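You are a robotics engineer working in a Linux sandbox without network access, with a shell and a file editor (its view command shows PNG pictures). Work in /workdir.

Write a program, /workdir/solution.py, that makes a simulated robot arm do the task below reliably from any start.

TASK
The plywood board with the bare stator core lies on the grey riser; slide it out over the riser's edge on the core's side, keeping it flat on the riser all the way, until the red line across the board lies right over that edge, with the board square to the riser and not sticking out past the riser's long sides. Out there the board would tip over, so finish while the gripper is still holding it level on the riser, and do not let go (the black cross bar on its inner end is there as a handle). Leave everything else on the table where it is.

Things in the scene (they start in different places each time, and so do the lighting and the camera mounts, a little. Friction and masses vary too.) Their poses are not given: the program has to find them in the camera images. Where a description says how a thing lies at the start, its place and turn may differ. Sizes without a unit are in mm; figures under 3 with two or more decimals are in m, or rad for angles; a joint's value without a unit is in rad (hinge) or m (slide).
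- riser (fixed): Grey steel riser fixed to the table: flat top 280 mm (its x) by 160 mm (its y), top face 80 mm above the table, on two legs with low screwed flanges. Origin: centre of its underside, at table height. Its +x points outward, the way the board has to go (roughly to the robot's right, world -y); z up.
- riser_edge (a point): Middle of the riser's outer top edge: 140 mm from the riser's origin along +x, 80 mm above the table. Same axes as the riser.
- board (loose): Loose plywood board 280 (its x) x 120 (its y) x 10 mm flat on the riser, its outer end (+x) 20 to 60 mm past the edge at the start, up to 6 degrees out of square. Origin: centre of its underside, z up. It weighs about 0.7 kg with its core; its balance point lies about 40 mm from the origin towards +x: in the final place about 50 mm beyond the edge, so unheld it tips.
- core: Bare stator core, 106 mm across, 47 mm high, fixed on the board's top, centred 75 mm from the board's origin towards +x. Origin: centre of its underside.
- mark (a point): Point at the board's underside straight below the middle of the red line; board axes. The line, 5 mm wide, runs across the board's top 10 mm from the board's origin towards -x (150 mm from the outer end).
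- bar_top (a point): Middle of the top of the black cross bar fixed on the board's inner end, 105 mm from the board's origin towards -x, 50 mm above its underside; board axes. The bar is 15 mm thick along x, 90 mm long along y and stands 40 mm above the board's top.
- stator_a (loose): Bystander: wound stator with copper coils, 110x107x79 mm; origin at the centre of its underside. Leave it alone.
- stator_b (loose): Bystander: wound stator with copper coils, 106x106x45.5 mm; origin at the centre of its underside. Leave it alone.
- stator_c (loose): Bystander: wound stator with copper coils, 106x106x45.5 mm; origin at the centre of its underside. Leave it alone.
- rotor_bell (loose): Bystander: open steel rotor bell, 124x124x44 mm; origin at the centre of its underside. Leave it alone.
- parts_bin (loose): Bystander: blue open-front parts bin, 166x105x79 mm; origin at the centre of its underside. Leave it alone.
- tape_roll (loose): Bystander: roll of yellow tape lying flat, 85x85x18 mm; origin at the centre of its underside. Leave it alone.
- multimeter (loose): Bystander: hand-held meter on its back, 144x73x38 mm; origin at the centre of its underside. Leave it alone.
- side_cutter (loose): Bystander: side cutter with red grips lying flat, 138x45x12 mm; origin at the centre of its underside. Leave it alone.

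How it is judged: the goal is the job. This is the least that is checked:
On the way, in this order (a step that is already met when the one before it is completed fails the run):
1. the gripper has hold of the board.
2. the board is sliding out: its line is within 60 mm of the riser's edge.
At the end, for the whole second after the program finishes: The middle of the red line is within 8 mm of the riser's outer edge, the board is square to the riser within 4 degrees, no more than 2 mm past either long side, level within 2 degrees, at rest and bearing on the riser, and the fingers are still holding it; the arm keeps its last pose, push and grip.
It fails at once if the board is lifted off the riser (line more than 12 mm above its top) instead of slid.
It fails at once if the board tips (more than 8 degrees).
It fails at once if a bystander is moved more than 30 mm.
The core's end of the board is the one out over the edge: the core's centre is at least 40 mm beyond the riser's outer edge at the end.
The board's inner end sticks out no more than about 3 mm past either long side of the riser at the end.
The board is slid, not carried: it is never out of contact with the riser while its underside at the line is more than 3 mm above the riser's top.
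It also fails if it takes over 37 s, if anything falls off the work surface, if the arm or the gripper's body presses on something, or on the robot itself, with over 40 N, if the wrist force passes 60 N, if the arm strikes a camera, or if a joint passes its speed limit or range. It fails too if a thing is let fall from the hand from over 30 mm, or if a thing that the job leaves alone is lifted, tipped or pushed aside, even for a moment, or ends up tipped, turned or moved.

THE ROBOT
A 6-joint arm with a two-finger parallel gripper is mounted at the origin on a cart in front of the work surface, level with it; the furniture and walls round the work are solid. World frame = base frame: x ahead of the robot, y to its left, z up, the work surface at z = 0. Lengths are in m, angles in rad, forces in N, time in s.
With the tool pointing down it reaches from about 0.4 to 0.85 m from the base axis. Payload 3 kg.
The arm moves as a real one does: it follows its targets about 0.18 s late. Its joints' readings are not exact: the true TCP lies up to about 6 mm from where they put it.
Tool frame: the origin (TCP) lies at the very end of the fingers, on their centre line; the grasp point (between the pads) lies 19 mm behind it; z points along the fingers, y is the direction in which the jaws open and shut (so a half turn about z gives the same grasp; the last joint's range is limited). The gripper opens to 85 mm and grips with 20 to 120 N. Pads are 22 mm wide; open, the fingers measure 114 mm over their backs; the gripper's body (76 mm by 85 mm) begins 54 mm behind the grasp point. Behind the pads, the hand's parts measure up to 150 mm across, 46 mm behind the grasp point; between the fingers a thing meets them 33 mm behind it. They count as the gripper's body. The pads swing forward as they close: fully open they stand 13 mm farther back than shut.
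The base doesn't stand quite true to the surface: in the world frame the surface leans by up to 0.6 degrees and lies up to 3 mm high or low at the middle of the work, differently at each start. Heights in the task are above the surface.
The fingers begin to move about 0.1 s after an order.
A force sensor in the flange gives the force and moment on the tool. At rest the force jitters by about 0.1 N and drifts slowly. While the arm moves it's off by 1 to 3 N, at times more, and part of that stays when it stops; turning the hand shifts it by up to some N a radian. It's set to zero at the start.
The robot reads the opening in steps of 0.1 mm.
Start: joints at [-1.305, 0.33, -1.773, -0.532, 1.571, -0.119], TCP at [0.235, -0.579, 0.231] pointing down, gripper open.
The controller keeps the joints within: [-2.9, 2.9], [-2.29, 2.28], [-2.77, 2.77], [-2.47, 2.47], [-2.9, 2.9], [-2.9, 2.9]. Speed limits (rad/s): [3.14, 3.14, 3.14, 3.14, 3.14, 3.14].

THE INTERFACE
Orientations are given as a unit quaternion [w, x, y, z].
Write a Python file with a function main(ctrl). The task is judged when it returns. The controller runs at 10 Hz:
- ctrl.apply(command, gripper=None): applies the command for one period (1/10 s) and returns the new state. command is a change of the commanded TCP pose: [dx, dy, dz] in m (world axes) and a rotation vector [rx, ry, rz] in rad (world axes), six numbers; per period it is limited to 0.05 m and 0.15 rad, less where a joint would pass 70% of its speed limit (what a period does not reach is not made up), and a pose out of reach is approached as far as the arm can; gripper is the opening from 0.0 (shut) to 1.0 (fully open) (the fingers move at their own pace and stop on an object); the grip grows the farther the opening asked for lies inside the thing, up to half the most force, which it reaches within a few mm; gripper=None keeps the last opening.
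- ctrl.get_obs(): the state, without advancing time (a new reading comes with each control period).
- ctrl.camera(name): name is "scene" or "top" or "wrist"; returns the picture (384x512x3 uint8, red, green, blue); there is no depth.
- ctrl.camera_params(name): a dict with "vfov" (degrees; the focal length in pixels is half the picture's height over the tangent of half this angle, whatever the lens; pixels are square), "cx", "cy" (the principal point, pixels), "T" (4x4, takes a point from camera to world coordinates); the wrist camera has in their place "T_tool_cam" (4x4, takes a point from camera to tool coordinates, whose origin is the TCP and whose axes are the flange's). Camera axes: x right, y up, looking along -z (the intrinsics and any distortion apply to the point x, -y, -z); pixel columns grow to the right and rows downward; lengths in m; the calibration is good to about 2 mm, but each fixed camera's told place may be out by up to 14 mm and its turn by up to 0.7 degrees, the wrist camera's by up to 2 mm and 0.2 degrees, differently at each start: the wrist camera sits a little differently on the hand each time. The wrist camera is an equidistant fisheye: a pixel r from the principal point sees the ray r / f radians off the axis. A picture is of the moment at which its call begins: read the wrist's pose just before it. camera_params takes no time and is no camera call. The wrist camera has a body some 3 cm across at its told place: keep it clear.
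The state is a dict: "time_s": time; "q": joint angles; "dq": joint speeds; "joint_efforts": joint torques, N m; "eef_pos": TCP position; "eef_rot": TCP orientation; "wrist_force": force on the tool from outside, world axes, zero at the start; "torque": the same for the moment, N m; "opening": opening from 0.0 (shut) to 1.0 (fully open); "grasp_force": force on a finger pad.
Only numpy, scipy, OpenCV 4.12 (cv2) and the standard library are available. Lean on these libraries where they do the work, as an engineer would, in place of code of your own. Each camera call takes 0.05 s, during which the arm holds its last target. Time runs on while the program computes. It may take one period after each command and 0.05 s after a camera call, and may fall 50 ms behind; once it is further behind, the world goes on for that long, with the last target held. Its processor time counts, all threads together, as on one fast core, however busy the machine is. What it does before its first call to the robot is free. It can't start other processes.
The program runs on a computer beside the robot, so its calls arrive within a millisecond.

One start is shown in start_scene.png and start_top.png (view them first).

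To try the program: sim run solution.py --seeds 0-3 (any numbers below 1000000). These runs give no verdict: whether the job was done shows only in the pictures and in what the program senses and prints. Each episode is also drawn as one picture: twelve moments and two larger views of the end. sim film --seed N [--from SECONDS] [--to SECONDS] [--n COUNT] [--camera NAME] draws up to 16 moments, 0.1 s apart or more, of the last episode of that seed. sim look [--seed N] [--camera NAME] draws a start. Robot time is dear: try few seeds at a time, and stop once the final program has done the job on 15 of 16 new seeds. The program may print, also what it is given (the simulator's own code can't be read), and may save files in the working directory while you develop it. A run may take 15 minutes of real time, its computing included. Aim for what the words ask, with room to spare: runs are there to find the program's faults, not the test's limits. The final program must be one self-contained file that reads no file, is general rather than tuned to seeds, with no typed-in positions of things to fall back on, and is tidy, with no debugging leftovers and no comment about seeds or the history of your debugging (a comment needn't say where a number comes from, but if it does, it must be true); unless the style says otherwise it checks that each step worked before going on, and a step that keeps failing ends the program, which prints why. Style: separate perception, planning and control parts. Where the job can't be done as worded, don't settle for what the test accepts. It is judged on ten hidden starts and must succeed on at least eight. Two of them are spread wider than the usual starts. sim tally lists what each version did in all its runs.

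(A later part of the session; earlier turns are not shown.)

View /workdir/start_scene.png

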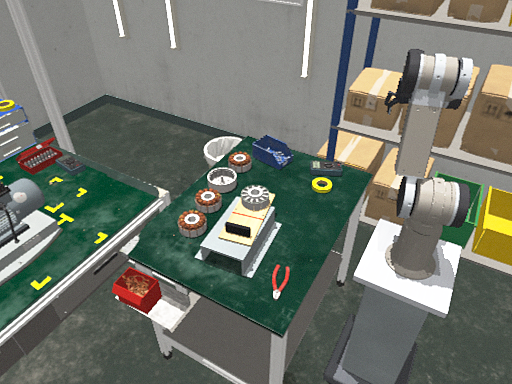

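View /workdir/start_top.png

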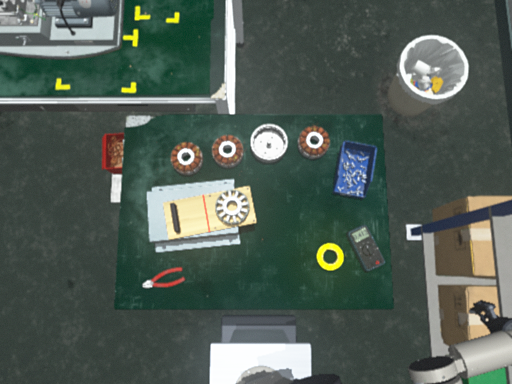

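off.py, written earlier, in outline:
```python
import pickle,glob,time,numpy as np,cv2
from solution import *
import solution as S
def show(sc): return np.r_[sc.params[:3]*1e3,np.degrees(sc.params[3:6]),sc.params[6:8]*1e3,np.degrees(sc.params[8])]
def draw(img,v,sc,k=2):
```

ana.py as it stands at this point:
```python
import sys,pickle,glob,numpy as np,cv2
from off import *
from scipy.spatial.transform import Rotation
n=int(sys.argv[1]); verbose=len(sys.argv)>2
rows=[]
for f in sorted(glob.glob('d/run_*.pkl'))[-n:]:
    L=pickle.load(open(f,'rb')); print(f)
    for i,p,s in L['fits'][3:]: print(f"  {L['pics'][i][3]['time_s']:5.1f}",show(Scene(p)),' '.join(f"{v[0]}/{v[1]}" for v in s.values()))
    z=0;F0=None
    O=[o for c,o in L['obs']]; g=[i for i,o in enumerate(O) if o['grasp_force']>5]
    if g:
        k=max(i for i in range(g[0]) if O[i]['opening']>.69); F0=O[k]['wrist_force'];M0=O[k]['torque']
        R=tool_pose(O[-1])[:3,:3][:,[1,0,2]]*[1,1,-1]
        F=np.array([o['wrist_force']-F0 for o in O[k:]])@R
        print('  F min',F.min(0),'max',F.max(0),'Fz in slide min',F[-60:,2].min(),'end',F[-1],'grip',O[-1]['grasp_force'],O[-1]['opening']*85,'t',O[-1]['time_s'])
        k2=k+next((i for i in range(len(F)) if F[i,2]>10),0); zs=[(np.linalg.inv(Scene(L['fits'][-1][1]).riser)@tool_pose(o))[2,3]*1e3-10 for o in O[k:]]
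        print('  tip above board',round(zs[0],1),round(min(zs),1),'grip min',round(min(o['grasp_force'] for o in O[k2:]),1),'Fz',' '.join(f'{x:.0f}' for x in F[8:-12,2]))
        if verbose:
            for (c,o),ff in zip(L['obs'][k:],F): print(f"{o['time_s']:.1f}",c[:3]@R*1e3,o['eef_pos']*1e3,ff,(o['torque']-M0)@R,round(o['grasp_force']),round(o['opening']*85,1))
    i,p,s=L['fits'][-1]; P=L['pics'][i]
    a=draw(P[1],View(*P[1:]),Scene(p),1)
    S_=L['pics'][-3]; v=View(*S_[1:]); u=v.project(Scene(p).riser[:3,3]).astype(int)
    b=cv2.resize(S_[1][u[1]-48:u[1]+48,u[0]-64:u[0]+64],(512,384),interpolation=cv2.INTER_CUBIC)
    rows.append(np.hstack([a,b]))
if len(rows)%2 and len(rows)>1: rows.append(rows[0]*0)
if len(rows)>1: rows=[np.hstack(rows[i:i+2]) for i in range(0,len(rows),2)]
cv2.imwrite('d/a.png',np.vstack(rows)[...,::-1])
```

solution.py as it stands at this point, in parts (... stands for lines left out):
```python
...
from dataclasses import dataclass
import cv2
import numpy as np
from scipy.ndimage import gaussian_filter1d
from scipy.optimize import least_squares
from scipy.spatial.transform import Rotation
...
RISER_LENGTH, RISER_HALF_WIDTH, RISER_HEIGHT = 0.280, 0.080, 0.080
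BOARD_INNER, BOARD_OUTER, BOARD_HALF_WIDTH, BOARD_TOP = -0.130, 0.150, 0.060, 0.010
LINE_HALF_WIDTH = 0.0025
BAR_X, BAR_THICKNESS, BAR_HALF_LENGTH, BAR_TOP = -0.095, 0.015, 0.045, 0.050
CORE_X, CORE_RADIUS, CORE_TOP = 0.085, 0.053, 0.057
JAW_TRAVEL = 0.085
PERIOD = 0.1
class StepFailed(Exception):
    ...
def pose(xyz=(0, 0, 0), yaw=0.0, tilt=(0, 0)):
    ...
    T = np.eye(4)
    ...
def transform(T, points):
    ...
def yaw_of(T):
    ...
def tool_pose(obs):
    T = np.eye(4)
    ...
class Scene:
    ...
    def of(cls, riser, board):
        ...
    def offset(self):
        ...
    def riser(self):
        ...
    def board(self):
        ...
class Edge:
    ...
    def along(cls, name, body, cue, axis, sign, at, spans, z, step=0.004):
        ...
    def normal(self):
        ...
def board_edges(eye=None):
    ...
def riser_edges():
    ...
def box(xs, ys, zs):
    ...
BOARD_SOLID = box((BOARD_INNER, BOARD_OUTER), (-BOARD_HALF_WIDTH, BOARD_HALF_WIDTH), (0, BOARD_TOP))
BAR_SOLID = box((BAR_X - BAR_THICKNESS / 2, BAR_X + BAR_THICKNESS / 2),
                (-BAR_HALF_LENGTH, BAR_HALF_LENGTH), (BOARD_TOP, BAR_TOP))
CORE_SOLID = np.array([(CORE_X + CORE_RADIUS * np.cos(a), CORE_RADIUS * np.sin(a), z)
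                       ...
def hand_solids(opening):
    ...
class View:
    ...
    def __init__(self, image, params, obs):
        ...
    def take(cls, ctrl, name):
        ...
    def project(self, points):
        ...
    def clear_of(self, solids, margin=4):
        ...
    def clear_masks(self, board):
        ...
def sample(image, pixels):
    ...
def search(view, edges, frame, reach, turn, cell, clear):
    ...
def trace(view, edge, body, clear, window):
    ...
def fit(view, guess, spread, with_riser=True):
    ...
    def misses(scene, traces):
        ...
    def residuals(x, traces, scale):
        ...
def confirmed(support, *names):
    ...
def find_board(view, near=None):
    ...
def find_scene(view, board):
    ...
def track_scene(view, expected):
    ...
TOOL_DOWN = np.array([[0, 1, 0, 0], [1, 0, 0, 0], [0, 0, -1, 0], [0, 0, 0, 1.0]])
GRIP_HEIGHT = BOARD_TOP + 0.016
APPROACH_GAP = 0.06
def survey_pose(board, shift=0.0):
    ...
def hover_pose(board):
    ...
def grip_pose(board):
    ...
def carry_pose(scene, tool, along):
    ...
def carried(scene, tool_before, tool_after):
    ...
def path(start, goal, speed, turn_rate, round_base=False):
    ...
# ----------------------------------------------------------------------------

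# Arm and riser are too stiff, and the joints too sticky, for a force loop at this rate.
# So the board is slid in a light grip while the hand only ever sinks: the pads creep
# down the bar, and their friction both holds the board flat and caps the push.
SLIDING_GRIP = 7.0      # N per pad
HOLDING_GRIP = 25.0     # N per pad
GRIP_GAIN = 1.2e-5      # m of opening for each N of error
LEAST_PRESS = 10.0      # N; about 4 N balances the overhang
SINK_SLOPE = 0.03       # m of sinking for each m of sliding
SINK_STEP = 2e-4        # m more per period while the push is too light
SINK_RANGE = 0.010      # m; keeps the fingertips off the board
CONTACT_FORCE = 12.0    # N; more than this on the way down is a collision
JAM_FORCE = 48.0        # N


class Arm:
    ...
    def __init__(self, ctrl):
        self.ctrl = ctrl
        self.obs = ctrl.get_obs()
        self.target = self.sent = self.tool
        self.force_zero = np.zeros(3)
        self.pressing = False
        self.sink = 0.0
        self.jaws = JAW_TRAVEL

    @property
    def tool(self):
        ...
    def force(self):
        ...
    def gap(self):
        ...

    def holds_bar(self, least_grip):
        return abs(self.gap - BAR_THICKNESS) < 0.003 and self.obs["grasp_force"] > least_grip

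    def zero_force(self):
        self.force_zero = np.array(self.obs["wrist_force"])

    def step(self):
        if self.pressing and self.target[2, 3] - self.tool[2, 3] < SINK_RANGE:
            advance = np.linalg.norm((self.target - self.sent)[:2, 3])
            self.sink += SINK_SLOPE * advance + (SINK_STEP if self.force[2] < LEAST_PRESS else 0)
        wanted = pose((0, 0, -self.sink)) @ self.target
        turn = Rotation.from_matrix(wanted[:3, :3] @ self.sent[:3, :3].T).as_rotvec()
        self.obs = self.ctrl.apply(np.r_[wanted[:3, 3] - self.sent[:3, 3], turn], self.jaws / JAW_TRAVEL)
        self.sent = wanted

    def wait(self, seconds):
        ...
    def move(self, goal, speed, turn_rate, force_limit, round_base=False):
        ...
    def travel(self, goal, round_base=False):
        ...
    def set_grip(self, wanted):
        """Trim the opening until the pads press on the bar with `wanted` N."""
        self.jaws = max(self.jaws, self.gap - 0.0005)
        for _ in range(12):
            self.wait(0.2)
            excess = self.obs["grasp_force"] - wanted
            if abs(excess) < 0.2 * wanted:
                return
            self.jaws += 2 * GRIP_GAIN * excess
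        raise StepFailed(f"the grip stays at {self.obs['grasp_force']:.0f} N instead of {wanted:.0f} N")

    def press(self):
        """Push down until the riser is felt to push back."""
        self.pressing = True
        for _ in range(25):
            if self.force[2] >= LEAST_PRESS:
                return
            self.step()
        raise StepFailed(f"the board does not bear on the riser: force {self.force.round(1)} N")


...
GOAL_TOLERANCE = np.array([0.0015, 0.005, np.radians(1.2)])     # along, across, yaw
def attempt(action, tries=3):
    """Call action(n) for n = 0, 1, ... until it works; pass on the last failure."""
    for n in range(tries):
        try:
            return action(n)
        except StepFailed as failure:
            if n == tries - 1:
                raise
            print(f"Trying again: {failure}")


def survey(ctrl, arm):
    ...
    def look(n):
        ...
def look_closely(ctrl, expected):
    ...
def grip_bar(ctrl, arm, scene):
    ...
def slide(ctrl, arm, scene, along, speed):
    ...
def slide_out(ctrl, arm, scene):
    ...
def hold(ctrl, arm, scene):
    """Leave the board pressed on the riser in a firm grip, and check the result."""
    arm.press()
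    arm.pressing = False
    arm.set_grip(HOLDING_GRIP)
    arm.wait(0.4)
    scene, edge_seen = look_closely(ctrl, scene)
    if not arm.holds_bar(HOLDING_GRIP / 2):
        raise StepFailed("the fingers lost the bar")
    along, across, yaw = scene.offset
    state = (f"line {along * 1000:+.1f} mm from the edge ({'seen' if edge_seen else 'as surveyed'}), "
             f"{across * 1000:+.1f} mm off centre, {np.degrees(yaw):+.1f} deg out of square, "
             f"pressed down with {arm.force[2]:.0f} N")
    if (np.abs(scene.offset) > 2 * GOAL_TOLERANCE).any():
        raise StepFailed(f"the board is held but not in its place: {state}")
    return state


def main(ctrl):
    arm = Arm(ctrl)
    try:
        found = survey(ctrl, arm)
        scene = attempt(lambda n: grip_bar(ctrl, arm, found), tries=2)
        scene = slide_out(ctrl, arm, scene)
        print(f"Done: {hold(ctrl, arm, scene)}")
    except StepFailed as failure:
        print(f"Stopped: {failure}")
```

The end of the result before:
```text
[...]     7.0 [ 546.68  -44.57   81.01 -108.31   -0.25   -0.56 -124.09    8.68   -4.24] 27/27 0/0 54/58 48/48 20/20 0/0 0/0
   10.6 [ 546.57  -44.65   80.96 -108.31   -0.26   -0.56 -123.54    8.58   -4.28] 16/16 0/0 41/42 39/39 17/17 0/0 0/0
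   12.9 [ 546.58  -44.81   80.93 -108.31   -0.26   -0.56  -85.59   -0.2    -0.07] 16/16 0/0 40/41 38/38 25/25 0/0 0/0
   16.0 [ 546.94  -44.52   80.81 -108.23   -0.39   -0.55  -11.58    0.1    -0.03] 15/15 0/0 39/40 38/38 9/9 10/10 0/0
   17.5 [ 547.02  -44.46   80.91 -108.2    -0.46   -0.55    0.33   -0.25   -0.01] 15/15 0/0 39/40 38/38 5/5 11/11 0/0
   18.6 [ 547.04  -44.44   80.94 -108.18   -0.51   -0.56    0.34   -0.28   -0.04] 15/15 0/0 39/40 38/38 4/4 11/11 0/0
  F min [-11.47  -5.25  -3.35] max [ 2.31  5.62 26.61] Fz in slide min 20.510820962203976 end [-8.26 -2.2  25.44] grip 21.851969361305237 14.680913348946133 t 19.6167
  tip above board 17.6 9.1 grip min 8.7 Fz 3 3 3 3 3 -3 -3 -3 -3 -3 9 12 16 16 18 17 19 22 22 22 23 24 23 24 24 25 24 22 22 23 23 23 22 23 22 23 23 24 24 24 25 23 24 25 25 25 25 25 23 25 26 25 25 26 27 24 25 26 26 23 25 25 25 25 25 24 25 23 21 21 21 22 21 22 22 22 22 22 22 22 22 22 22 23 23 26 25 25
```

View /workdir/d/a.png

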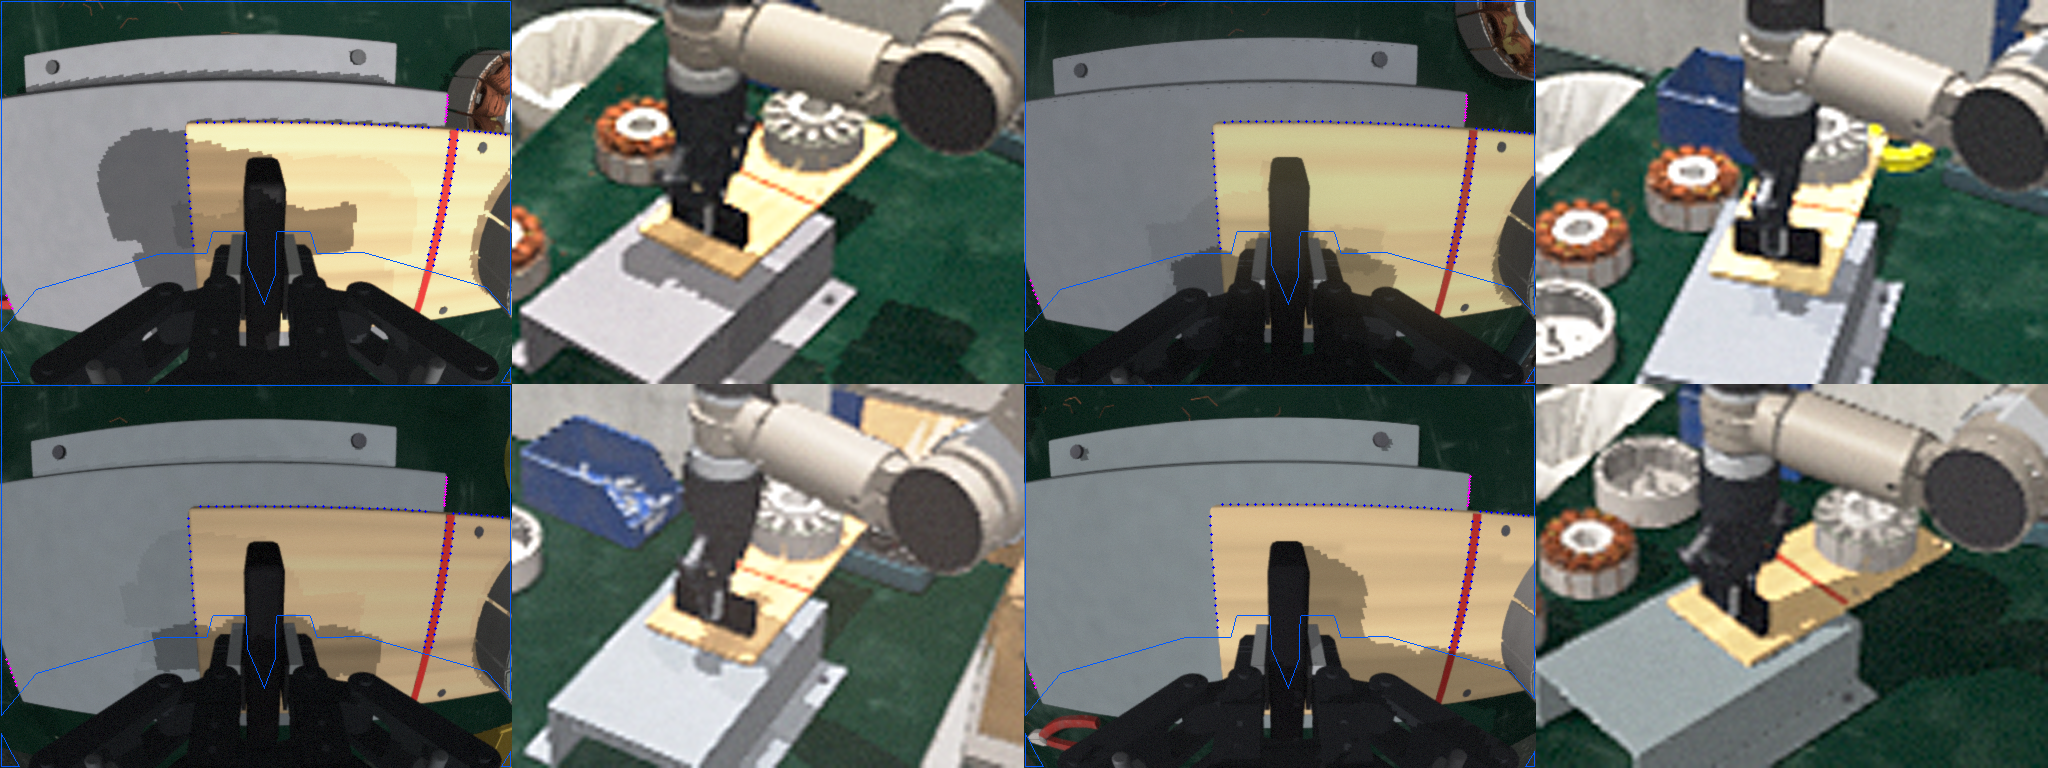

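```bash
cd /workdir; mkdir -p old; mv d/run_1799213823* old/; python3 ana.py 1 v | awk 'NR>22' | cut -c1-130 | awk 'NR%2==0 || (NR>42&&NR<58)'; mv old/run* d/
```

```text
9.1 [0. 0. 0.] [501.68   4.7  114.79] [ 0.58 -0.81 -1.35] [-0.11 -0.12 -0.05] 20 14.4
9.3 [0. 0. 0.] [501.68   4.68 114.8 ] [ 0.75 -0.69 -1.87] [-0.08 -0.19 -0.05] 7 14.8
9.5 [ 0.  -0.  -0.2] [501.68   4.69 114.8 ] [ 0.88 -0.71 -1.72] [-0.08 -0.18 -0.04] 7 14.8
9.7 [ 0.44 -0.07 -0.01] [501.68   4.72 114.57] [-1.14 -7.06 20.69] [-1.29  0.07 -0.04] 10 14.8
9.9 [ 1.93 -0.32 -0.05] [501.69   4.71 114.58] [-0.84 -7.05 21.08] [-1.32  0.07 -0.04] 10 14.8
10.1 [ 2.97 -0.49 -0.07] [501.43   4.64 114.53] [-9.19  3.01 23.03] [ 0.52  1.58 -0.21] 11 14.8
10.3 [ 3.54 -0.58 -0.09] [499.97   0.94 113.5 ] [-10.49   0.4   24.48] [ 0.09  1.87 -0.1 ] 12 14.8
10.5 [ 3.65 -0.6  -0.09] [498.25  -5.62 112.44] [-12.42   0.16  26.55] [ 0.1   2.   -0.07] 13 14.8
10.7 [ 3.31 -0.55 -0.08] [496.46 -12.6  111.41] [-10.99   1.36  27.11] [ 0.13  2.05 -0.06] 13 14.8
10.9 [ 2.51 -0.41 -0.06] [494.85 -19.01 110.58] [-13.71   0.77  30.15] [ 0.14  2.37 -0.05] 14 14.8
11.1 [ 1.24 -0.2  -0.03] [493.65 -24.07 110.58] [-12.27   0.49  28.95] [ 0.1   2.1  -0.04] 13 14.8
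11.3 [0. 0. 0.] [493.07 -26.75 110.57] [-12.51   1.06  28.86] [ 0.08  2.14 -0.05] 14 14.8
11.5 [0. 0. 0.] [492.93 -27.41 110.57] [-12.58   0.48  29.22] [ 0.08  2.15 -0.05] 14 14.8
11.7 [0. 0. 0.] [492.91 -27.51 110.57] [-12.63   0.87  29.31] [ 0.11  2.15 -0.05] 14 14.8
12.0 [ 1.59 -0.01 -0.04] [492.88 -27.93 110.58] [-12.61   0.13  29.44] [-0.02  2.22 -0.04] 14 14.8
12.2 [ 3.18 -0.02 -0.08] [492.67 -30.78 110.57] [-12.98  -0.04  29.02] [-0.01  2.18 -0.04] 14 14.8
12.4 [ 4.12 -0.03 -0.1 ] [492.24 -36.62 110.58] [-11.39   0.92  28.08] [-0.    2.04 -0.02] 13 14.8
12.6 [ 4.44 -0.03 -0.11] [491.57 -44.48 110.57] [-11.02   0.06  23.95] [ 0.03  1.83 -0.01] 13 14.8
12.8 [ 4.12 -0.03 -0.1 ] [490.71 -53.13 110.58] [-9.29 -0.14 20.66] [0.04 1.59 0.  ] 12 14.8
13.0 [ 3.18 -0.02 -0.08] [489.77 -61.25 110.58] [-8.64  0.68 17.45] [0.05 1.43 0.  ] 12 14.8
13.2 [ 1.59 -0.01 -0.04] [488.93 -67.59 110.58] [-8.74  0.4  16.07] [ 0.05  1.34 -0.  ] 12 14.8
13.3 [ 0.57 -0.   -0.01] [488.64 -69.71 110.59] [-8.11  0.28 15.49] [0.04 1.31 0.01] 12 14.8
13.4 [0. 0. 0.] [488.45 -71.   110.58] [-7.86  0.17 15.82] [0.05 1.31 0.  ] 12 14.8
13.5 [0. 0. 0.] [488.36 -71.6  110.58] [-8.27  0.19 15.37] [0.05 1.31 0.  ] 12 14.8
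13.6 [0. 0. 0.] [488.32 -71.85 110.58] [-8.13  0.49 15.55] [0.06 1.31 0.01] 12 14.8
13.7 [0. 0. 0.] [488.31 -71.94 110.57] [-7.9   0.31 15.66] [0.08 1.31 0.  ] 12 14.8
13.8 [0. 0. 0.] [488.3  -71.98 110.58] [-7.93  0.46 15.46] [0.1  1.3  0.01] 12 14.8
13.9 [ 0.31  0.03 -0.01] [488.3  -72.   110.58] [-8.61  0.55 15.83] [0.1  1.45 0.  ] 12 14.8
14.0 [ 0.85  0.08 -0.02] [488.27 -72.2  110.58] [-8.08  0.36 15.57] [0.05 1.32 0.01] 12 14.8
14.1 [ 1.25  0.11 -0.03] [488.19 -72.73 110.58] [-8.29 -0.1  15.94] [ 0.05  1.32 -0.  ] 12 14.8
14.2 [ 1.52  0.13 -0.04] [488.07 -73.62 110.58] [-8.53  0.46 16.  ] [ 0.06  1.32 -0.  ] 12 14.8
14.3 [ 1.66  0.15 -0.04] [487.88 -74.81 110.58] [-8.88 -0.02 15.87] [ 0.05  1.31 -0.  ] 12 14.8
14.4 [ 1.66  0.15 -0.04] [487.75 -76.06 110.53] [-12.57  -0.99  26.67] [-0.07  2.02 -0.03] 14 14.8
14.5 [ 1.52  0.13 -0.04] [487.69 -77.42 110.52] [-13.88  -0.03  31.85] [-0.03  2.31 -0.05] 14 14.8
14.6 [ 1.25  0.11 -0.03] [487.57 -78.45 110.39] [-15.02   0.11  36.6 ] [-0.04  2.56 -0.04] 16 14.8
14.7 [ 0.85  0.08 -0.02] [487.38 -79.5  110.25] [-15.99   1.19  39.62] [ 0.1   2.78 -0.03] 16 14.8
14.8 [ 0.31  0.03 -0.01] [487.49 -80.64 110.26] [-14.54  -0.41  35.  ] [-0.15  2.48 -0.05] 16 14.8
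15.0 [0. 0. 0.] [487.56 -81.66 110.27] [-14.74  -0.61  34.92] [-0.16  2.5  -0.07] 16 14.8
15.2 [0. 0. 0.] [487.56 -81.83 110.26] [-14.53  -0.68  34.93] [-0.16  2.5  -0.07] 16 14.8
15.5 [0. 0. 0.] [487.58 -81.86 110.28] [-14.77  -0.89  35.17] [-0.17  2.51 -0.06] 16 14.8
15.7 [0. 0. 0.] [487.56 -81.86 110.26] [-14.92  -0.6   35.06] [-0.16  2.52 -0.07] 16 14.8
15.9 [0. 0. 0.] [487.56 -81.86 110.26] [-14.91  -0.7   35.06] [-0.16  2.51 -0.06] 16 14.8
16.1 [0. 0. 0.] [487.57 -81.86 110.28] [-15.62  -2.48  38.24] [-0.54  2.63 -0.06] 20 14.7
16.3 [0. 0. 0.] [487.58 -81.85 110.28] [-16.39  -3.93  40.31] [-0.81  2.69 -0.07] 23 14.7
16.5 [0. 0. 0.] [487.58 -81.86 110.29] [-16.23  -4.07  40.37] [-0.81  2.69 -0.07] 23 14.7
16.7 [0. 0. 0.] [487.57 -81.86 110.28] [-16.1   -3.94  40.48] [-0.81  2.69 -0.07] 23 14.7
16.9 [0. 0. 0.] [487.58 -81.85 110.29] [-16.49  -3.91  40.24] [-0.81  2.7  -0.06] 23 14.7
17.1 [0. 0. 0.] [487.57 -81.84 110.28] [-16.44  -4.05  40.38] [-0.81  2.69 -0.06] 23 14.7
17.3 [0. 0. 0.] [487.58 -81.86 110.29] [-16.39  -4.12  40.68] [-0.81  2.69 -0.07] 23 14.7
17.5 [0. 0. 0.] [487.58 -81.85 110.29] [-16.34  -4.06  40.26] [-0.81  2.69 -0.07] 23 14.7
```

```bash
cd /workdir; python3 - <<'E'
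s=open('solution.py').read()
def rep(a,b):
    global s
    assert s.count(a)==1,a
    s=s.replace(a,b)
rep('''    def step(self):
        if self.pressing and self.target[2, 3] - self.tool[2, 3] < SINK_RANGE:
            advance = np.linalg.norm((self.target - self.sent)[:2, 3])
            self.sink += SINK_SLOPE * advance + (SINK_STEP if self.force[2] < LEAST_PRESS else 0)
''','''    def trim_press(self):
        """Sink while the push is light; ease the grip while it is heavy."""
        press = self.force[2]
        self.ease = np.clip(self.ease + EASE_GAIN * (press - USUAL_PRESS), 0, EASE_RANGE)
        if press < USUAL_PRESS and self.target[2, 3] - self.tool[2, 3] < SINK_RANGE:
            advance = np.linalg.norm((self.target - self.sent)[:2, 3])
            self.sink += SINK_SLOPE * advance + (SINK_STEP if press < LEAST_PRESS else 0)

    def step(self):
        if self.pressing:
            self.trim_press()
''')
rep('''        self.obs = self.ctrl.apply(np.r_[wanted[:3, 3] - self.sent[:3, 3], turn], self.jaws / JAW_TRAVEL)
''','''        opening = (self.jaws + self.ease) / JAW_TRAVEL
        self.obs = self.ctrl.apply(np.r_[wanted[:3, 3] - self.sent[:3, 3], turn], opening)
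''')
rep("        self.jaws = JAW_TRAVEL\n","        self.jaws = JAW_TRAVEL\n        self.ease = 0.0\n")
rep("GRIP_GAIN = 1.2e-5 ","GRIP_GAIN = 2.4e-5 ");rep("2 * GRIP_GAIN","GRIP_GAIN")
rep("SINK_SLOPE = 0.03 ","""USUAL_PRESS = 20.0      # N
EASE_GAIN = 2.5e-6      # m of opening per period for each N above the usual push
EASE_RANGE = 1.2e-4     # m
SINK_SLOPE = 0.03 """)
rep('''    def press(self):
''','''    def secure(self):
        """Stop trimming and take a firm grip."""
        self.pressing = False
        self.jaws -= GRIP_GAIN * (HOLDING_GRIP - SLIDING_GRIP)
        self.wait(0.2)

    def press(self):
''')
rep('''    arm.pressing = False
    arm.set_grip(HOLDING_GRIP)''','''    arm.secure()
    arm.set_grip(HOLDING_GRIP)''')
rep('''    except StepFailed as failure:
        print(f"Stopped''','''    except StepFailed as failure:
        if arm.pressing:
            arm.secure()
        print(f"Stopped''')
open('solution.py','w').write(s)
E
cat solution.py harness.txt > dev.py; sim run dev.py --seeds 6; sim run dev.py --seeds 3-4;  python3 ana.py 3 | grep -v '^  *[0-9]'
cat > stress.py <<'E'
import pickle,glob,numpy as np,cv2
from off import *
rng=np.random.default_rng(0)
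for f in sorted(glob.glob('d/run_*.pkl'))[1:7]:
    L=pickle.load(open(f,'rb')); out=[]
    for gain in ((1,1,1),(.45,.45,.45),(1.35,1.35,1.35),(.85,1,1.2),(1.2,1,.75)):
        V=lambda i:View(np.clip(L['pics'][i][1]*np.array(gain)+rng.normal(0,3,(384,512,3)),0,255).astype('u1'),*L['pics'][i][2:])
        try:
            st='top';b=find_board(V(0)); b=pose((*b[:2,3],.08),yaw_of(b)); st='w';b=find_board(V(1),b); st='sc';sc=find_scene(V(2),b)
            st='tr';i,p,_=L['fits'][-1]; e,seen=track_scene(V(i),Scene(L['fits'][-2][1]+[0,0,0,0,0,0,.002,-.002,.01]))
            out.append(f"{show(sc)[6:]}{show(e)[6:]}{'' if seen else 'unseen'}")
        except StepFailed as x: out.append('FAIL '+st+str(x))
    print(f,*out,sep='\n   ')
E
python3 stress.py
```

```text
seed 6: ran (18.81 s, 0.61 s of it while the program computed)
  peaks (forces smoothed over 0.04 s; joint_speed as a share of its limit): {'wrist_N': 28.87, 'joint_speed': 0.21}
  printed:
    Done: line -0.5 mm from the edge (seen), -1.6 mm off centre, +0.1 deg out of square, pressed down with 26 N
seed 6 drawn, picture: /workdir/pics/film_11_6.png
1 run
seed 3: ran (22.57 s, 0.67 s of it while the program computed)
  peaks (forces smoothed over 0.04 s; joint_speed as a share of its limit): {'wrist_N': 25.36, 'joint_speed': 0.22}
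  printed:
    Done: line +1.5 mm from the edge (seen), +0.6 mm off centre, +0.1 deg out of square, pressed down with 20 N
seed 4: ran (20.26 s, 0.66 s of it while the program computed)
  peaks (forces smoothed over 0.04 s; joint_speed as a share of its limit): {'wrist_N': 23.21, 'joint_speed': 0.21}
  printed:
    Done: line +0.2 mm from the edge (seen), -0.1 mm off centre, -0.0 deg out of square, pressed down with 22 N
seed 3 drawn, picture: /workdir/pics/film_13_3.png
seed 4 drawn, picture: /workdir/pics/film_13_4.png
2 run
d/run_1799213823_49.328.pkl
  F min [-11.47  -5.25  -3.35] max [ 2.31  5.62 26.61] Fz in slide min 20.510820962203976 end [-8.26 -2.2  25.44] grip 21.851969361305237 14.680913348946133 t 19.6167
  tip above board 17.6 9.1 grip min 8.7 Fz 3 3 3 3 3 -3 -3 -3 -3 -3 9 12 16 16 18 17 19 22 22 22 23 24 23 24 24 25 24 22 22 23 23 23 22 23 22 23 23 24 24 24 25 23 24 25 25 25 25 25 23 25 26 25 25 26 27 24 25 26 26 23 25 25 25 25 25 24 25 23 21 21 21 22 21 22 22 22 22 22 22 22 22 22 22 23 23 26 25 25
d/run_1799213891_49.328.pkl
  F min [-11.45  -7.12  -1.96] max [ 1.22  5.16 26.63] Fz in slide min 5.796949585577228 end [-10.47  -4.3   26.58] grip 22.121776342391968 14.680913348946133 t 17.3583
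  tip above board 16.7 11.3 grip min 7.0 Fz 1 1 1 1 1 -2 -2 -2 -2 -2 13 20 21 21 15 23 25 24 24 24 24 22 21 22 22 22 22 22 22 22 22 22 18 18 18 17 17 17 17 16 16 15 7 6 6 6 10 14 15 16 16 16 17 17 19 21 22 21 21 23 22 23 19 19 19 19 19 19 23 23 24 24 26 26 26
d/run_1799213922_49.328.pkl
  F min [-10.34  -5.91  -3.16] max [ 7.01  5.25 23.78] Fz in slide min 0.32788891240328094 end [ 6.33 -4.55 20.84] grip 22.51345932483673 14.563466042154564 t 21.1167
  tip above board 17.1 10.7 grip min 6.3 Fz 2 2 2 2 2 -3 -3 -3 -3 -3 17 24 24 23 16 17 17 18 20 20 20 20 22 22 22 22 22 22 22 22 22 23 23 22 20 20 15 17 15 17 15 16 16 19 18 17 19 21 17 19 20 19 18 17 16 15 14 13 12 12 11 12 12 12 12 12 11 11 11 10 10 10 4 2 1 0 1 0 2 2 2 3 5 6 9 15 16 16 18 19 19 16 11 12 13 13 13 14 13 13 18 18 18 18 21 21 21
d/run_1799213682_49.328.pkl
   [-105.81    5.53   -5.07][ 0.26 -0.13  0.07]
   [-105.83    5.55   -5.02][ 0.23 -0.18  0.04]
   FAIL topthe board was not found: {'inner end': array([0, 4]), 'outer end': array([ 8, 14]), 'side': array([23, 63]), 'line': array([46, 58])}
   [-105.76    5.34   -5.14][0.22 0.04 0.03]
   [-106.14    5.19   -5.03][ 0.26 -1.03  0.1 ]
d/run_1799213728_49.328.pkl
   [-127.61   -1.27   -5.22][ 0.13 -0.23  0.08]
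   [-127.58   -1.3    -5.23][ 0.16 -0.25  0.08]
   FAIL topthe board was not found: {'inner end': array([3, 3]), 'outer end': array([ 6, 15]), 'side': array([18, 57]), 'line': array([ 1, 57])}
   [-127.63   -1.48   -5.31][0.15 0.51 0.1 ]
   [-127.6   -1.6   -5.3][ 0.17 -0.29  0.2 ]
d/run_1799213758_49.328.pkl
   [-101.22    7.51    4.81][ 0.14 -0.13 -0.08]
   [-101.32    7.51    4.81][ 0.1  -0.19 -0.06]
   [-102.01    6.92    4.8 ][ 0.05 -0.19 -0.1 ]
   [-101.18    7.4     4.79][ 0.04 -0.   -0.06]
   [-101.44    7.33    4.82][ 0.25 -0.71  0.13]
d/run_1799213788_49.328.pkl
   [-90.19   3.48  -1.88][-1.25 -1.28 -0.04]
   [-90.16   3.56  -1.87][-1.18 -1.27  0.01]
   [-90.37   3.36  -1.94][-1.22 -1.29 -0.04]
   [-90.12   3.53  -1.9 ][-1.28 -1.13 -0.02]
   [-90.32   3.44  -1.86][-1.12 -1.8   0.14]
d/run_1799213823_49.328.pkl
   [-123.91    9.34   -4.2 ][ 0.34 -0.48 -0.03]
   [-123.94    9.38   -4.19][ 0.33 -0.48 -0.04]
   [-124.5     8.69   -4.31][ 0.28 -0.51 -0.04]
   [-123.92    9.15   -4.24][ 0.29 -0.41 -0.03]
   [-124.14    9.26   -4.23][ 0.37 -0.66  0.03]
d/run_1799213891_49.328.pkl
   [-90.2    3.53  -1.87][-0.49 -1.92  0.05]
   [-90.18   3.56  -1.85][-0.49 -1.98  0.01]
   FAIL topthe board was not found: {'inner end': array([ 4, 29]), 'outer end': array([2, 5]), 'side': array([31, 63]), 'line': array([50, 58])}
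   [-90.14   3.6   -1.88][-0.53 -1.71  0.08]
   [-90.35   3.48  -1.85][-0.42 -2.52  0.18]
```

```bash
cd /workdir; ls d; python3 - <<'E'
import pickle,glob,numpy as np
from off import *
for f in sorted(glob.glob('d/run_*.pkl'))[1:]:
    L=pickle.load(open(f,'rb')); v=View(*L['pics'][0][1:]); b=Scene(L['fits'][0][1]).board
    u=v.project(transform(b,[[-.03,0,.01],[-.03,.04,.01],[-.07,-.03,.01]])).round().astype(int)
    print(f,[tuple(map(int,L['pics'][0][1][y,x])) for x,y in u])
for f in sorted(glob.glob('d/probe*.pkl')):
    D=pickle.load(open(f,'rb'))
    for i in (0,1):
        try: b=find_board(View(*D[i][1:])); print(D[i][0],b[:3,3]*1e3,np.degrees(yaw_of(b)))
        except StepFailed as e: print(e)
E
f=$(ls d/run_* | tail -1); python3 ana.py 1 v | grep -v Fz | awk '$1>12.5' | cut -c1-130
```

```text
a.png
b.png
probe_0.473_0.128.pkl
probe_0.544_0.047.pkl
run_1799213488_49.328.pkl
run_1799213682_49.328.pkl
run_1799213728_49.328.pkl
run_1799213758_49.328.pkl
run_1799213788_49.328.pkl
run_1799213823_49.328.pkl
run_1799213891_49.328.pkl
run_1799213922_49.328.pkl
d/run_1799213682_49.328.pkl [(255, 253, 214), (255, 252, 208), (201, 170, 117)]
d/run_1799213728_49.328.pkl [(255, 251, 202), (255, 252, 207), (255, 254, 217)]
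d/run_1799213758_49.328.pkl [(253, 246, 187), (253, 250, 195), (253, 253, 213)]
d/run_1799213788_49.328.pkl [(252, 247, 204), (252, 239, 188), (251, 235, 183)]
d/run_1799213823_49.328.pkl [(255, 250, 203), (253, 246, 188), (202, 175, 124)]
d/run_1799213891_49.328.pkl [(252, 247, 204), (252, 239, 188), (251, 235, 183)]
d/run_1799213922_49.328.pkl [(254, 247, 196), (253, 241, 184), (254, 249, 198)]
top [475.75 135.92  97.38] -111.9321266520589
scene [458.82 154.04  71.76] -112.1027201878865
top [540.72  56.97  89.82] -73.14355233895189
scene [556.78  51.5   77.17] -72.60198086441638
d/run_1799213922_49.328.pkl
   15.4 [453.95 -76.51  80.47 -86.     0.05  -0.81 -11.63   0.51   0.31] 15/15 0/0 39/40 38/38 10/10 10/10 0/0
   16.9 [453.84 -76.47  80.69 -85.97   0.    -0.84   3.02   0.25  -0.39] 15/15 0/0 40/41 37/37 5/5 10/10 0/0
   18.0 [453.87 -76.48  80.56 -85.97  -0.01  -0.86   3.39   0.42  -0.12] 15/15 0/0 40/41 37/37 4/4 10/10 0/0
   19.0 [453.88 -76.49  80.57 -85.96  -0.01  -0.87   1.47   0.6    0.15] 15/15 0/0 40/41 37/37 5/5 10/10 0/0
   20.1 [453.87 -76.46  80.58 -85.96  -0.01  -0.88   1.5    0.59   0.15] 15/15 0/0 40/41 37/37 5/5 10/10 0/0
12.6 [ 1.55  0.01 -0.05] [439.8  107.01 103.1 ] [-9.2  -0.96 19.69] [-0.26  1.7  -0.15] 9 14.8
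12.7 [ 2.08  0.02 -0.07] [439.47 105.75 102.68] [-7.64  0.69 14.78] [ 0.13  1.36 -0.09] 8 14.8
12.8 [ 2.55  0.02 -0.08] [439.31 104.06 102.31] [-8.09  0.27 16.57] [ 0.03  1.52 -0.03] 8 14.8
12.9 [ 2.98  0.03 -0.09] [439.35 101.9  102.03] [-8.39 -0.25 15.21] [-0.05  1.52 -0.03] 8 14.8
13.0 [ 3.35  0.03 -0.11] [439.7   99.28 102.01] [-8.65  0.36 17.25] [-0.12  1.59 -0.06] 8 14.8
13.1 [ 3.66  0.03 -0.12] [440.05  96.26 101.98] [-7.25 -0.11 15.06] [-0.04  1.35 -0.04] 8 14.8
13.2 [ 3.93  0.04 -0.12] [440.32  92.85 101.98] [-8.23 -0.27 15.99] [-0.07  1.51 -0.04] 8 14.8
13.3 [ 4.14  0.04 -0.13] [440.73  89.17 101.95] [-8.03 -0.94 16.42] [-0.11  1.57 -0.06] 8 14.8
13.4 [ 4.3   0.04 -0.13] [441.18  85.24 101.94] [-8.44  0.07 19.  ] [-0.11  1.64 -0.06] 8 14.8
13.5 [ 4.4   0.04 -0.14] [441.6   81.1  101.85] [-8.7   0.72 17.72] [-0.02  1.62 -0.05] 8 14.8
13.6 [ 4.46  0.04 -0.14] [442.07  76.83 101.8 ] [-8.34 -0.89 16.78] [-0.04  1.56 -0.05] 8 14.8
13.7 [ 4.46  0.04 -0.14] [442.46  72.44 101.68] [-8.87 -0.29 19.21] [-0.08  1.69 -0.05] 8 14.8
13.8 [ 4.4   0.04 -0.14] [442.86  68.23 101.57] [-8.38 -1.16 20.56] [-0.08  1.67 -0.05] 9 14.8
13.9 [ 4.3   0.04 -0.01] [443.33  63.81 101.53] [-8.22 -0.19 17.48] [-0.01  1.56 -0.05] 8 14.8
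14.0 [ 4.14  0.04 -0.13] [443.69  59.47 101.43] [-9.18 -0.43 19.04] [-0.07  1.65 -0.05] 9 14.8
14.1 [ 3.93  0.04 -0.12] [444.1   55.24 101.39] [-9.51 -1.7  20.18] [-0.07  1.66 -0.04] 9 14.8
14.2 [ 3.66  0.03 -0.12] [444.49  51.17 101.39] [-9.2  -0.37 18.94] [-0.07  1.61 -0.04] 8 14.8
14.3 [ 3.35  0.03 -0.11] [444.84  47.32 101.38] [-9.11 -0.6  17.9 ] [-0.08  1.57 -0.04] 8 14.8
14.4 [ 2.98  0.03 -0.09] [445.15  43.74 101.38] [-8.24  0.33 17.36] [-0.08  1.52 -0.03] 8 14.8
14.5 [ 2.55  0.02 -0.08] [445.42  40.49 101.38] [-8.31  0.05 16.26] [-0.08  1.45 -0.03] 8 14.8
14.6 [ 2.08  0.02 -0.07] [445.63  37.62 101.37] [-7.31 -0.02 14.76] [-0.09  1.38 -0.02] 8 14.8
14.7 [ 1.55  0.01 -0.05] [445.81  35.18 101.37] [-7.24  0.08 13.56] [-0.08  1.33 -0.01] 8 14.8
14.8 [ 0.97  0.01 -0.03] [445.95  33.23 101.37] [-7.06 -0.52 12.69] [-0.08  1.27 -0.02] 8 14.8
14.9 [ 0.33  0.   -0.01] [446.05  31.83 101.38] [-6.38 -0.41 12.23] [-0.08  1.22 -0.02] 8 14.8
15.0 [0. 0. 0.] [446.11  31.   101.37] [-6.88 -0.32 11.79] [-0.08  1.21 -0.02] 7 14.8
15.1 [0. 0. 0.] [446.13  30.62 101.36] [-6.36 -0.27 11.43] [-0.08  1.2  -0.03] 7 14.8
15.2 [0. 0. 0.] [446.14  30.45 101.38] [-6.75 -0.18 11.78] [-0.09  1.2  -0.03] 7 14.8
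15.3 [0. 0. 0.] [446.14  30.39 101.37] [-6.46 -0.3  11.81] [-0.1   1.2  -0.03] 7 14.8
15.4 [0. 0. 0.] [446.14  30.37 101.37] [-6.56 -0.19 11.95] [-0.11  1.23 -0.03] 7 14.8
15.5 [ 0.33 -0.   -0.01] [446.14  30.37 101.36] [-6.75 -0.16 11.84] [-0.11  1.23 -0.04] 7 14.8
15.6 [ 0.88 -0.   -0.03] [446.14  30.38 101.36] [-6.77 -0.05 11.78] [-0.07  1.23 -0.06] 7 14.8
15.7 [ 1.3  -0.01 -0.04] [446.19  29.63 101.37] [-6.26  0.51 11.32] [-0.06  1.19 -0.02] 7 14.8
15.8 [ 1.58 -0.01 -0.05] [446.26  28.58 101.37] [-6.47 -0.01 10.98] [-0.05  1.17 -0.01] 7 14.8
15.9 [ 1.72 -0.01 -0.05] [446.34  27.26 101.37] [-6.23  0.12 10.61] [-0.05  1.16 -0.01] 7 14.8
16.0 [ 1.72 -0.01 -0.05] [446.42  25.72 101.35] [-5.64 -0.06 10.24] [-0.05  1.14 -0.01] 7 14.8
16.1 [ 1.58 -0.01 -0.05] [446.52  24.08 101.37] [-6.22 -0.35  9.68] [-0.05  1.11 -0.01] 7 14.8
16.2 [ 1.3  -0.01 -0.24] [446.59  22.46 101.35] [-5.79  0.45 10.16] [-0.04  1.09 -0.01] 7 14.8
16.3 [ 0.88 -0.01 -0.23] [446.72  20.98 101.41] [-3.56 -0.19  3.59] [-0.08  0.72 -0.01] 6 14.8
16.4 [ 0.33 -0.01 -0.21] [447.06  19.45 101.7 ] [-3.18 -1.65  2.1 ] [-0.14  0.79 -0.05] 7 14.8
16.5 [-0.  -0.  -0.2] [447.55  17.68 102.18] [-2.03 -0.11  0.84] [-0.05  0.75 -0.04] 10 14.8
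16.6 [-0.  -0.  -0.2] [447.57  16.8  102.3 ] [-2.76 -0.11  0.4 ] [-0.1   0.76  0.  ] 10 14.8
16.7 [-0.  -0.  -0.2] [447.83  15.98 102.55] [-1.94 -0.25  0.53] [-0.17  0.8  -0.03] 12 14.8
16.8 [-0.  -0.  -0.2] [447.92  15.58 102.23] [-1.91 -0.9   0.33] [-0.23  0.69 -0.04] 10 14.8
16.9 [-0.  -0.  -0.2] [448.07  15.56 102.06] [-3.04 -1.69  1.6 ] [-0.36  0.71 -0.09] 9 14.8
17.1 [-0.31 -0.1  -0.21] [448.22  15.5  101.9 ] [-3.16 -1.98  2.49] [-0.41  0.68 -0.13] 9 14.8
17.2 [-0.75 -0.22 -0.22] [448.33  15.48 101.83] [-2.74 -2.08  2.33] [-0.48  0.58 -0.15] 9 14.8
17.3 [-0.9  -0.27 -0.23] [448.09  15.48 101.61] [-1.24  0.02  2.84] [-0.12  0.25 -0.09] 7 14.8
17.4 [-0.75 -0.22 -0.22] [447.94  15.52 101.48] [-1.41  0.3   4.59] [ 0.01  0.2  -0.07] 7 14.8
17.5 [-0.31 -0.1  -0.21] [447.81  15.54 101.36] [-2.08  0.82  5.94] [ 0.13  0.23 -0.04] 7 14.8
17.6 [-0.  -0.  -0.2] [447.82  15.54 101.32] [-2.98 -0.3   9.36] [-0.14  0.38 -0.05] 7 14.8
17.7 [-0.  -0.  -0.2] [447.85  15.55 101.29] [-3.42 -3.66 14.52] [-0.76  0.55 -0.05] 8 14.8
17.8 [0. 0. 0.] [447.88  15.55 101.22] [-4.18 -4.32 16.1 ] [-0.85  0.63 -0.04] 8 14.8
17.9 [0. 0. 0.] [447.91  15.54 101.19] [-4.23 -4.96 16.27] [-0.88  0.67 -0.04] 8 14.8
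18.0 [0. 0. 0.] [447.93  15.54 101.18] [-4.25 -5.89 18.25] [-1.12  0.72 -0.06] 8 14.8
18.1 [-0.35 -0.06 -0.01] [447.93  15.55 101.17] [-4.3  -5.91 18.59] [-1.05  0.72 -0.05] 8 14.8
18.2 [-0.84 -0.15 -0.03] [447.94  15.55 101.17] [-4.28 -5.45 18.56] [-1.05  0.71 -0.06] 8 14.8
18.3 [-1.   -0.18 -0.03] [447.93  15.57 101.17] [ 2.59 -3.77 15.68] [-0.73 -0.61 -0.06] 8 14.8
18.4 [-0.84 -0.15 -0.03] [447.93  15.83 101.19] [ 6.29 -1.19 11.47] [-0.19 -1.19 -0.07] 8 14.8
18.5 [-0.35 -0.06 -0.01] [447.68  16.54 101.17] [ 6.76  0.52 12.39] [-0.02 -1.18 -0.01] 8 14.8
18.6 [0. 0. 0.] [447.59  17.04 101.17] [ 6.54  0.32 12.97] [-0.07 -1.23 -0.02] 8 14.8
18.7 [0. 0. 0.] [447.57  17.3  101.18] [ 6.82 -0.07 13.24] [-0.07 -1.25 -0.03] 8 14.8
18.8 [0. 0. 0.] [447.54  17.41 101.17] [ 6.96  0.03 13.03] [-0.07 -1.26 -0.04] 8 14.8
18.9 [0. 0. 0.] [447.53  17.44 101.17] [ 6.9  -0.01 13.58] [-0.07 -1.26 -0.04] 8 14.8
19.0 [0. 0. 0.] [447.53  17.46 101.17] [ 6.74  0.22 13.25] [-0.05 -1.28 -0.03] 8 14.8
19.2 [0. 0. 0.] [447.54  17.46 101.18] [ 7.01  0.31 13.17] [-0.06 -1.29 -0.04] 8 14.8
19.3 [0. 0. 0.] [447.54  17.46 101.19] [ 6.27 -3.33 18.47] [-0.65 -1.18 -0.04] 18 14.7
19.4 [0. 0. 0.] [447.54  17.46 101.18] [ 6.32 -3.07 18.27] [-0.64 -1.18 -0.03] 18 14.7
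19.5 [0. 0. 0.] [447.54  17.46 101.19] [ 6.2  -3.   18.43] [-0.65 -1.18 -0.04] 18 14.7
19.6 [0. 0. 0.] [447.54  17.47 101.19] [ 6.28 -3.18 18.17] [-0.65 -1.18 -0.04] 18 14.7
19.7 [0. 0. 0.] [447.54  17.45 101.19] [ 6.2  -4.66 20.55] [-0.92 -1.13 -0.03] 23 14.6
19.8 [0. 0. 0.] [447.54  17.46 101.19] [ 6.15 -4.48 20.76] [-0.93 -1.14 -0.04] 23 14.6
19.9 [0. 0. 0.] [447.55  17.46 101.2 ] [ 6.27 -4.65 20.62] [-0.92 -1.14 -0.04] 23 14.6
20.0 [0. 0. 0.] [447.55  17.46 101.2 ] [ 6.26 -4.86 20.87] [-0.92 -1.14 -0.04] 23 14.6
20.1 [0. 0. 0.] [447.54  17.46 101.19] [ 6.1  -4.77 20.68] [-0.93 -1.13 -0.03] 23 14.6
20.2 [0. 0. 0.] [447.55  17.46 101.2 ] [ 6.2  -4.67 20.73] [-0.92 -1.14 -0.04] 23 14.6
20.3 [0. 0. 0.] [447.55  17.46 101.2 ] [ 6.2  -4.63 20.59] [-0.92 -1.13 -0.04] 23 14.6
20.4 [0. 0. 0.] [447.54  17.46 101.2 ] [ 6.3  -4.5  20.48] [-0.93 -1.13 -0.04] 23 14.6
20.5 [0. 0. 0.] [447.55  17.46 101.2 ] [ 6.16 -4.68 20.79] [-0.93 -1.13 -0.03] 23 14.6
20.6 [0. 0. 0.] [447.55  17.46 101.2 ] [ 6.07 -4.6  20.6 ] [-0.91 -1.14 -0.04] 23 14.6
20.7 [0. 0. 0.] [447.53  17.46 101.18] [ 6.19 -4.78 20.88] [-0.92 -1.14 -0.03] 23 14.6
20.8 [0. 0. 0.] [447.55  17.46 101.2 ] [ 6.   -4.54 21.12] [-0.93 -1.14 -0.04] 23 14.6
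20.9 [0. 0. 0.] [447.54  17.46 101.2 ] [ 6.01 -4.67 20.86] [-0.92 -1.14 -0.04] 23 14.6
21.0 [0. 0. 0.] [447.56  17.46 101.21] [ 6.01 -4.82 20.49] [-0.92 -1.14 -0.04] 23 14.6
21.1 [0. 0. 0.] [447.55  17.47 101.2 ] [ 6.33 -4.55 20.84] [-0.93 -1.13 -0.04] 23 14.6
```

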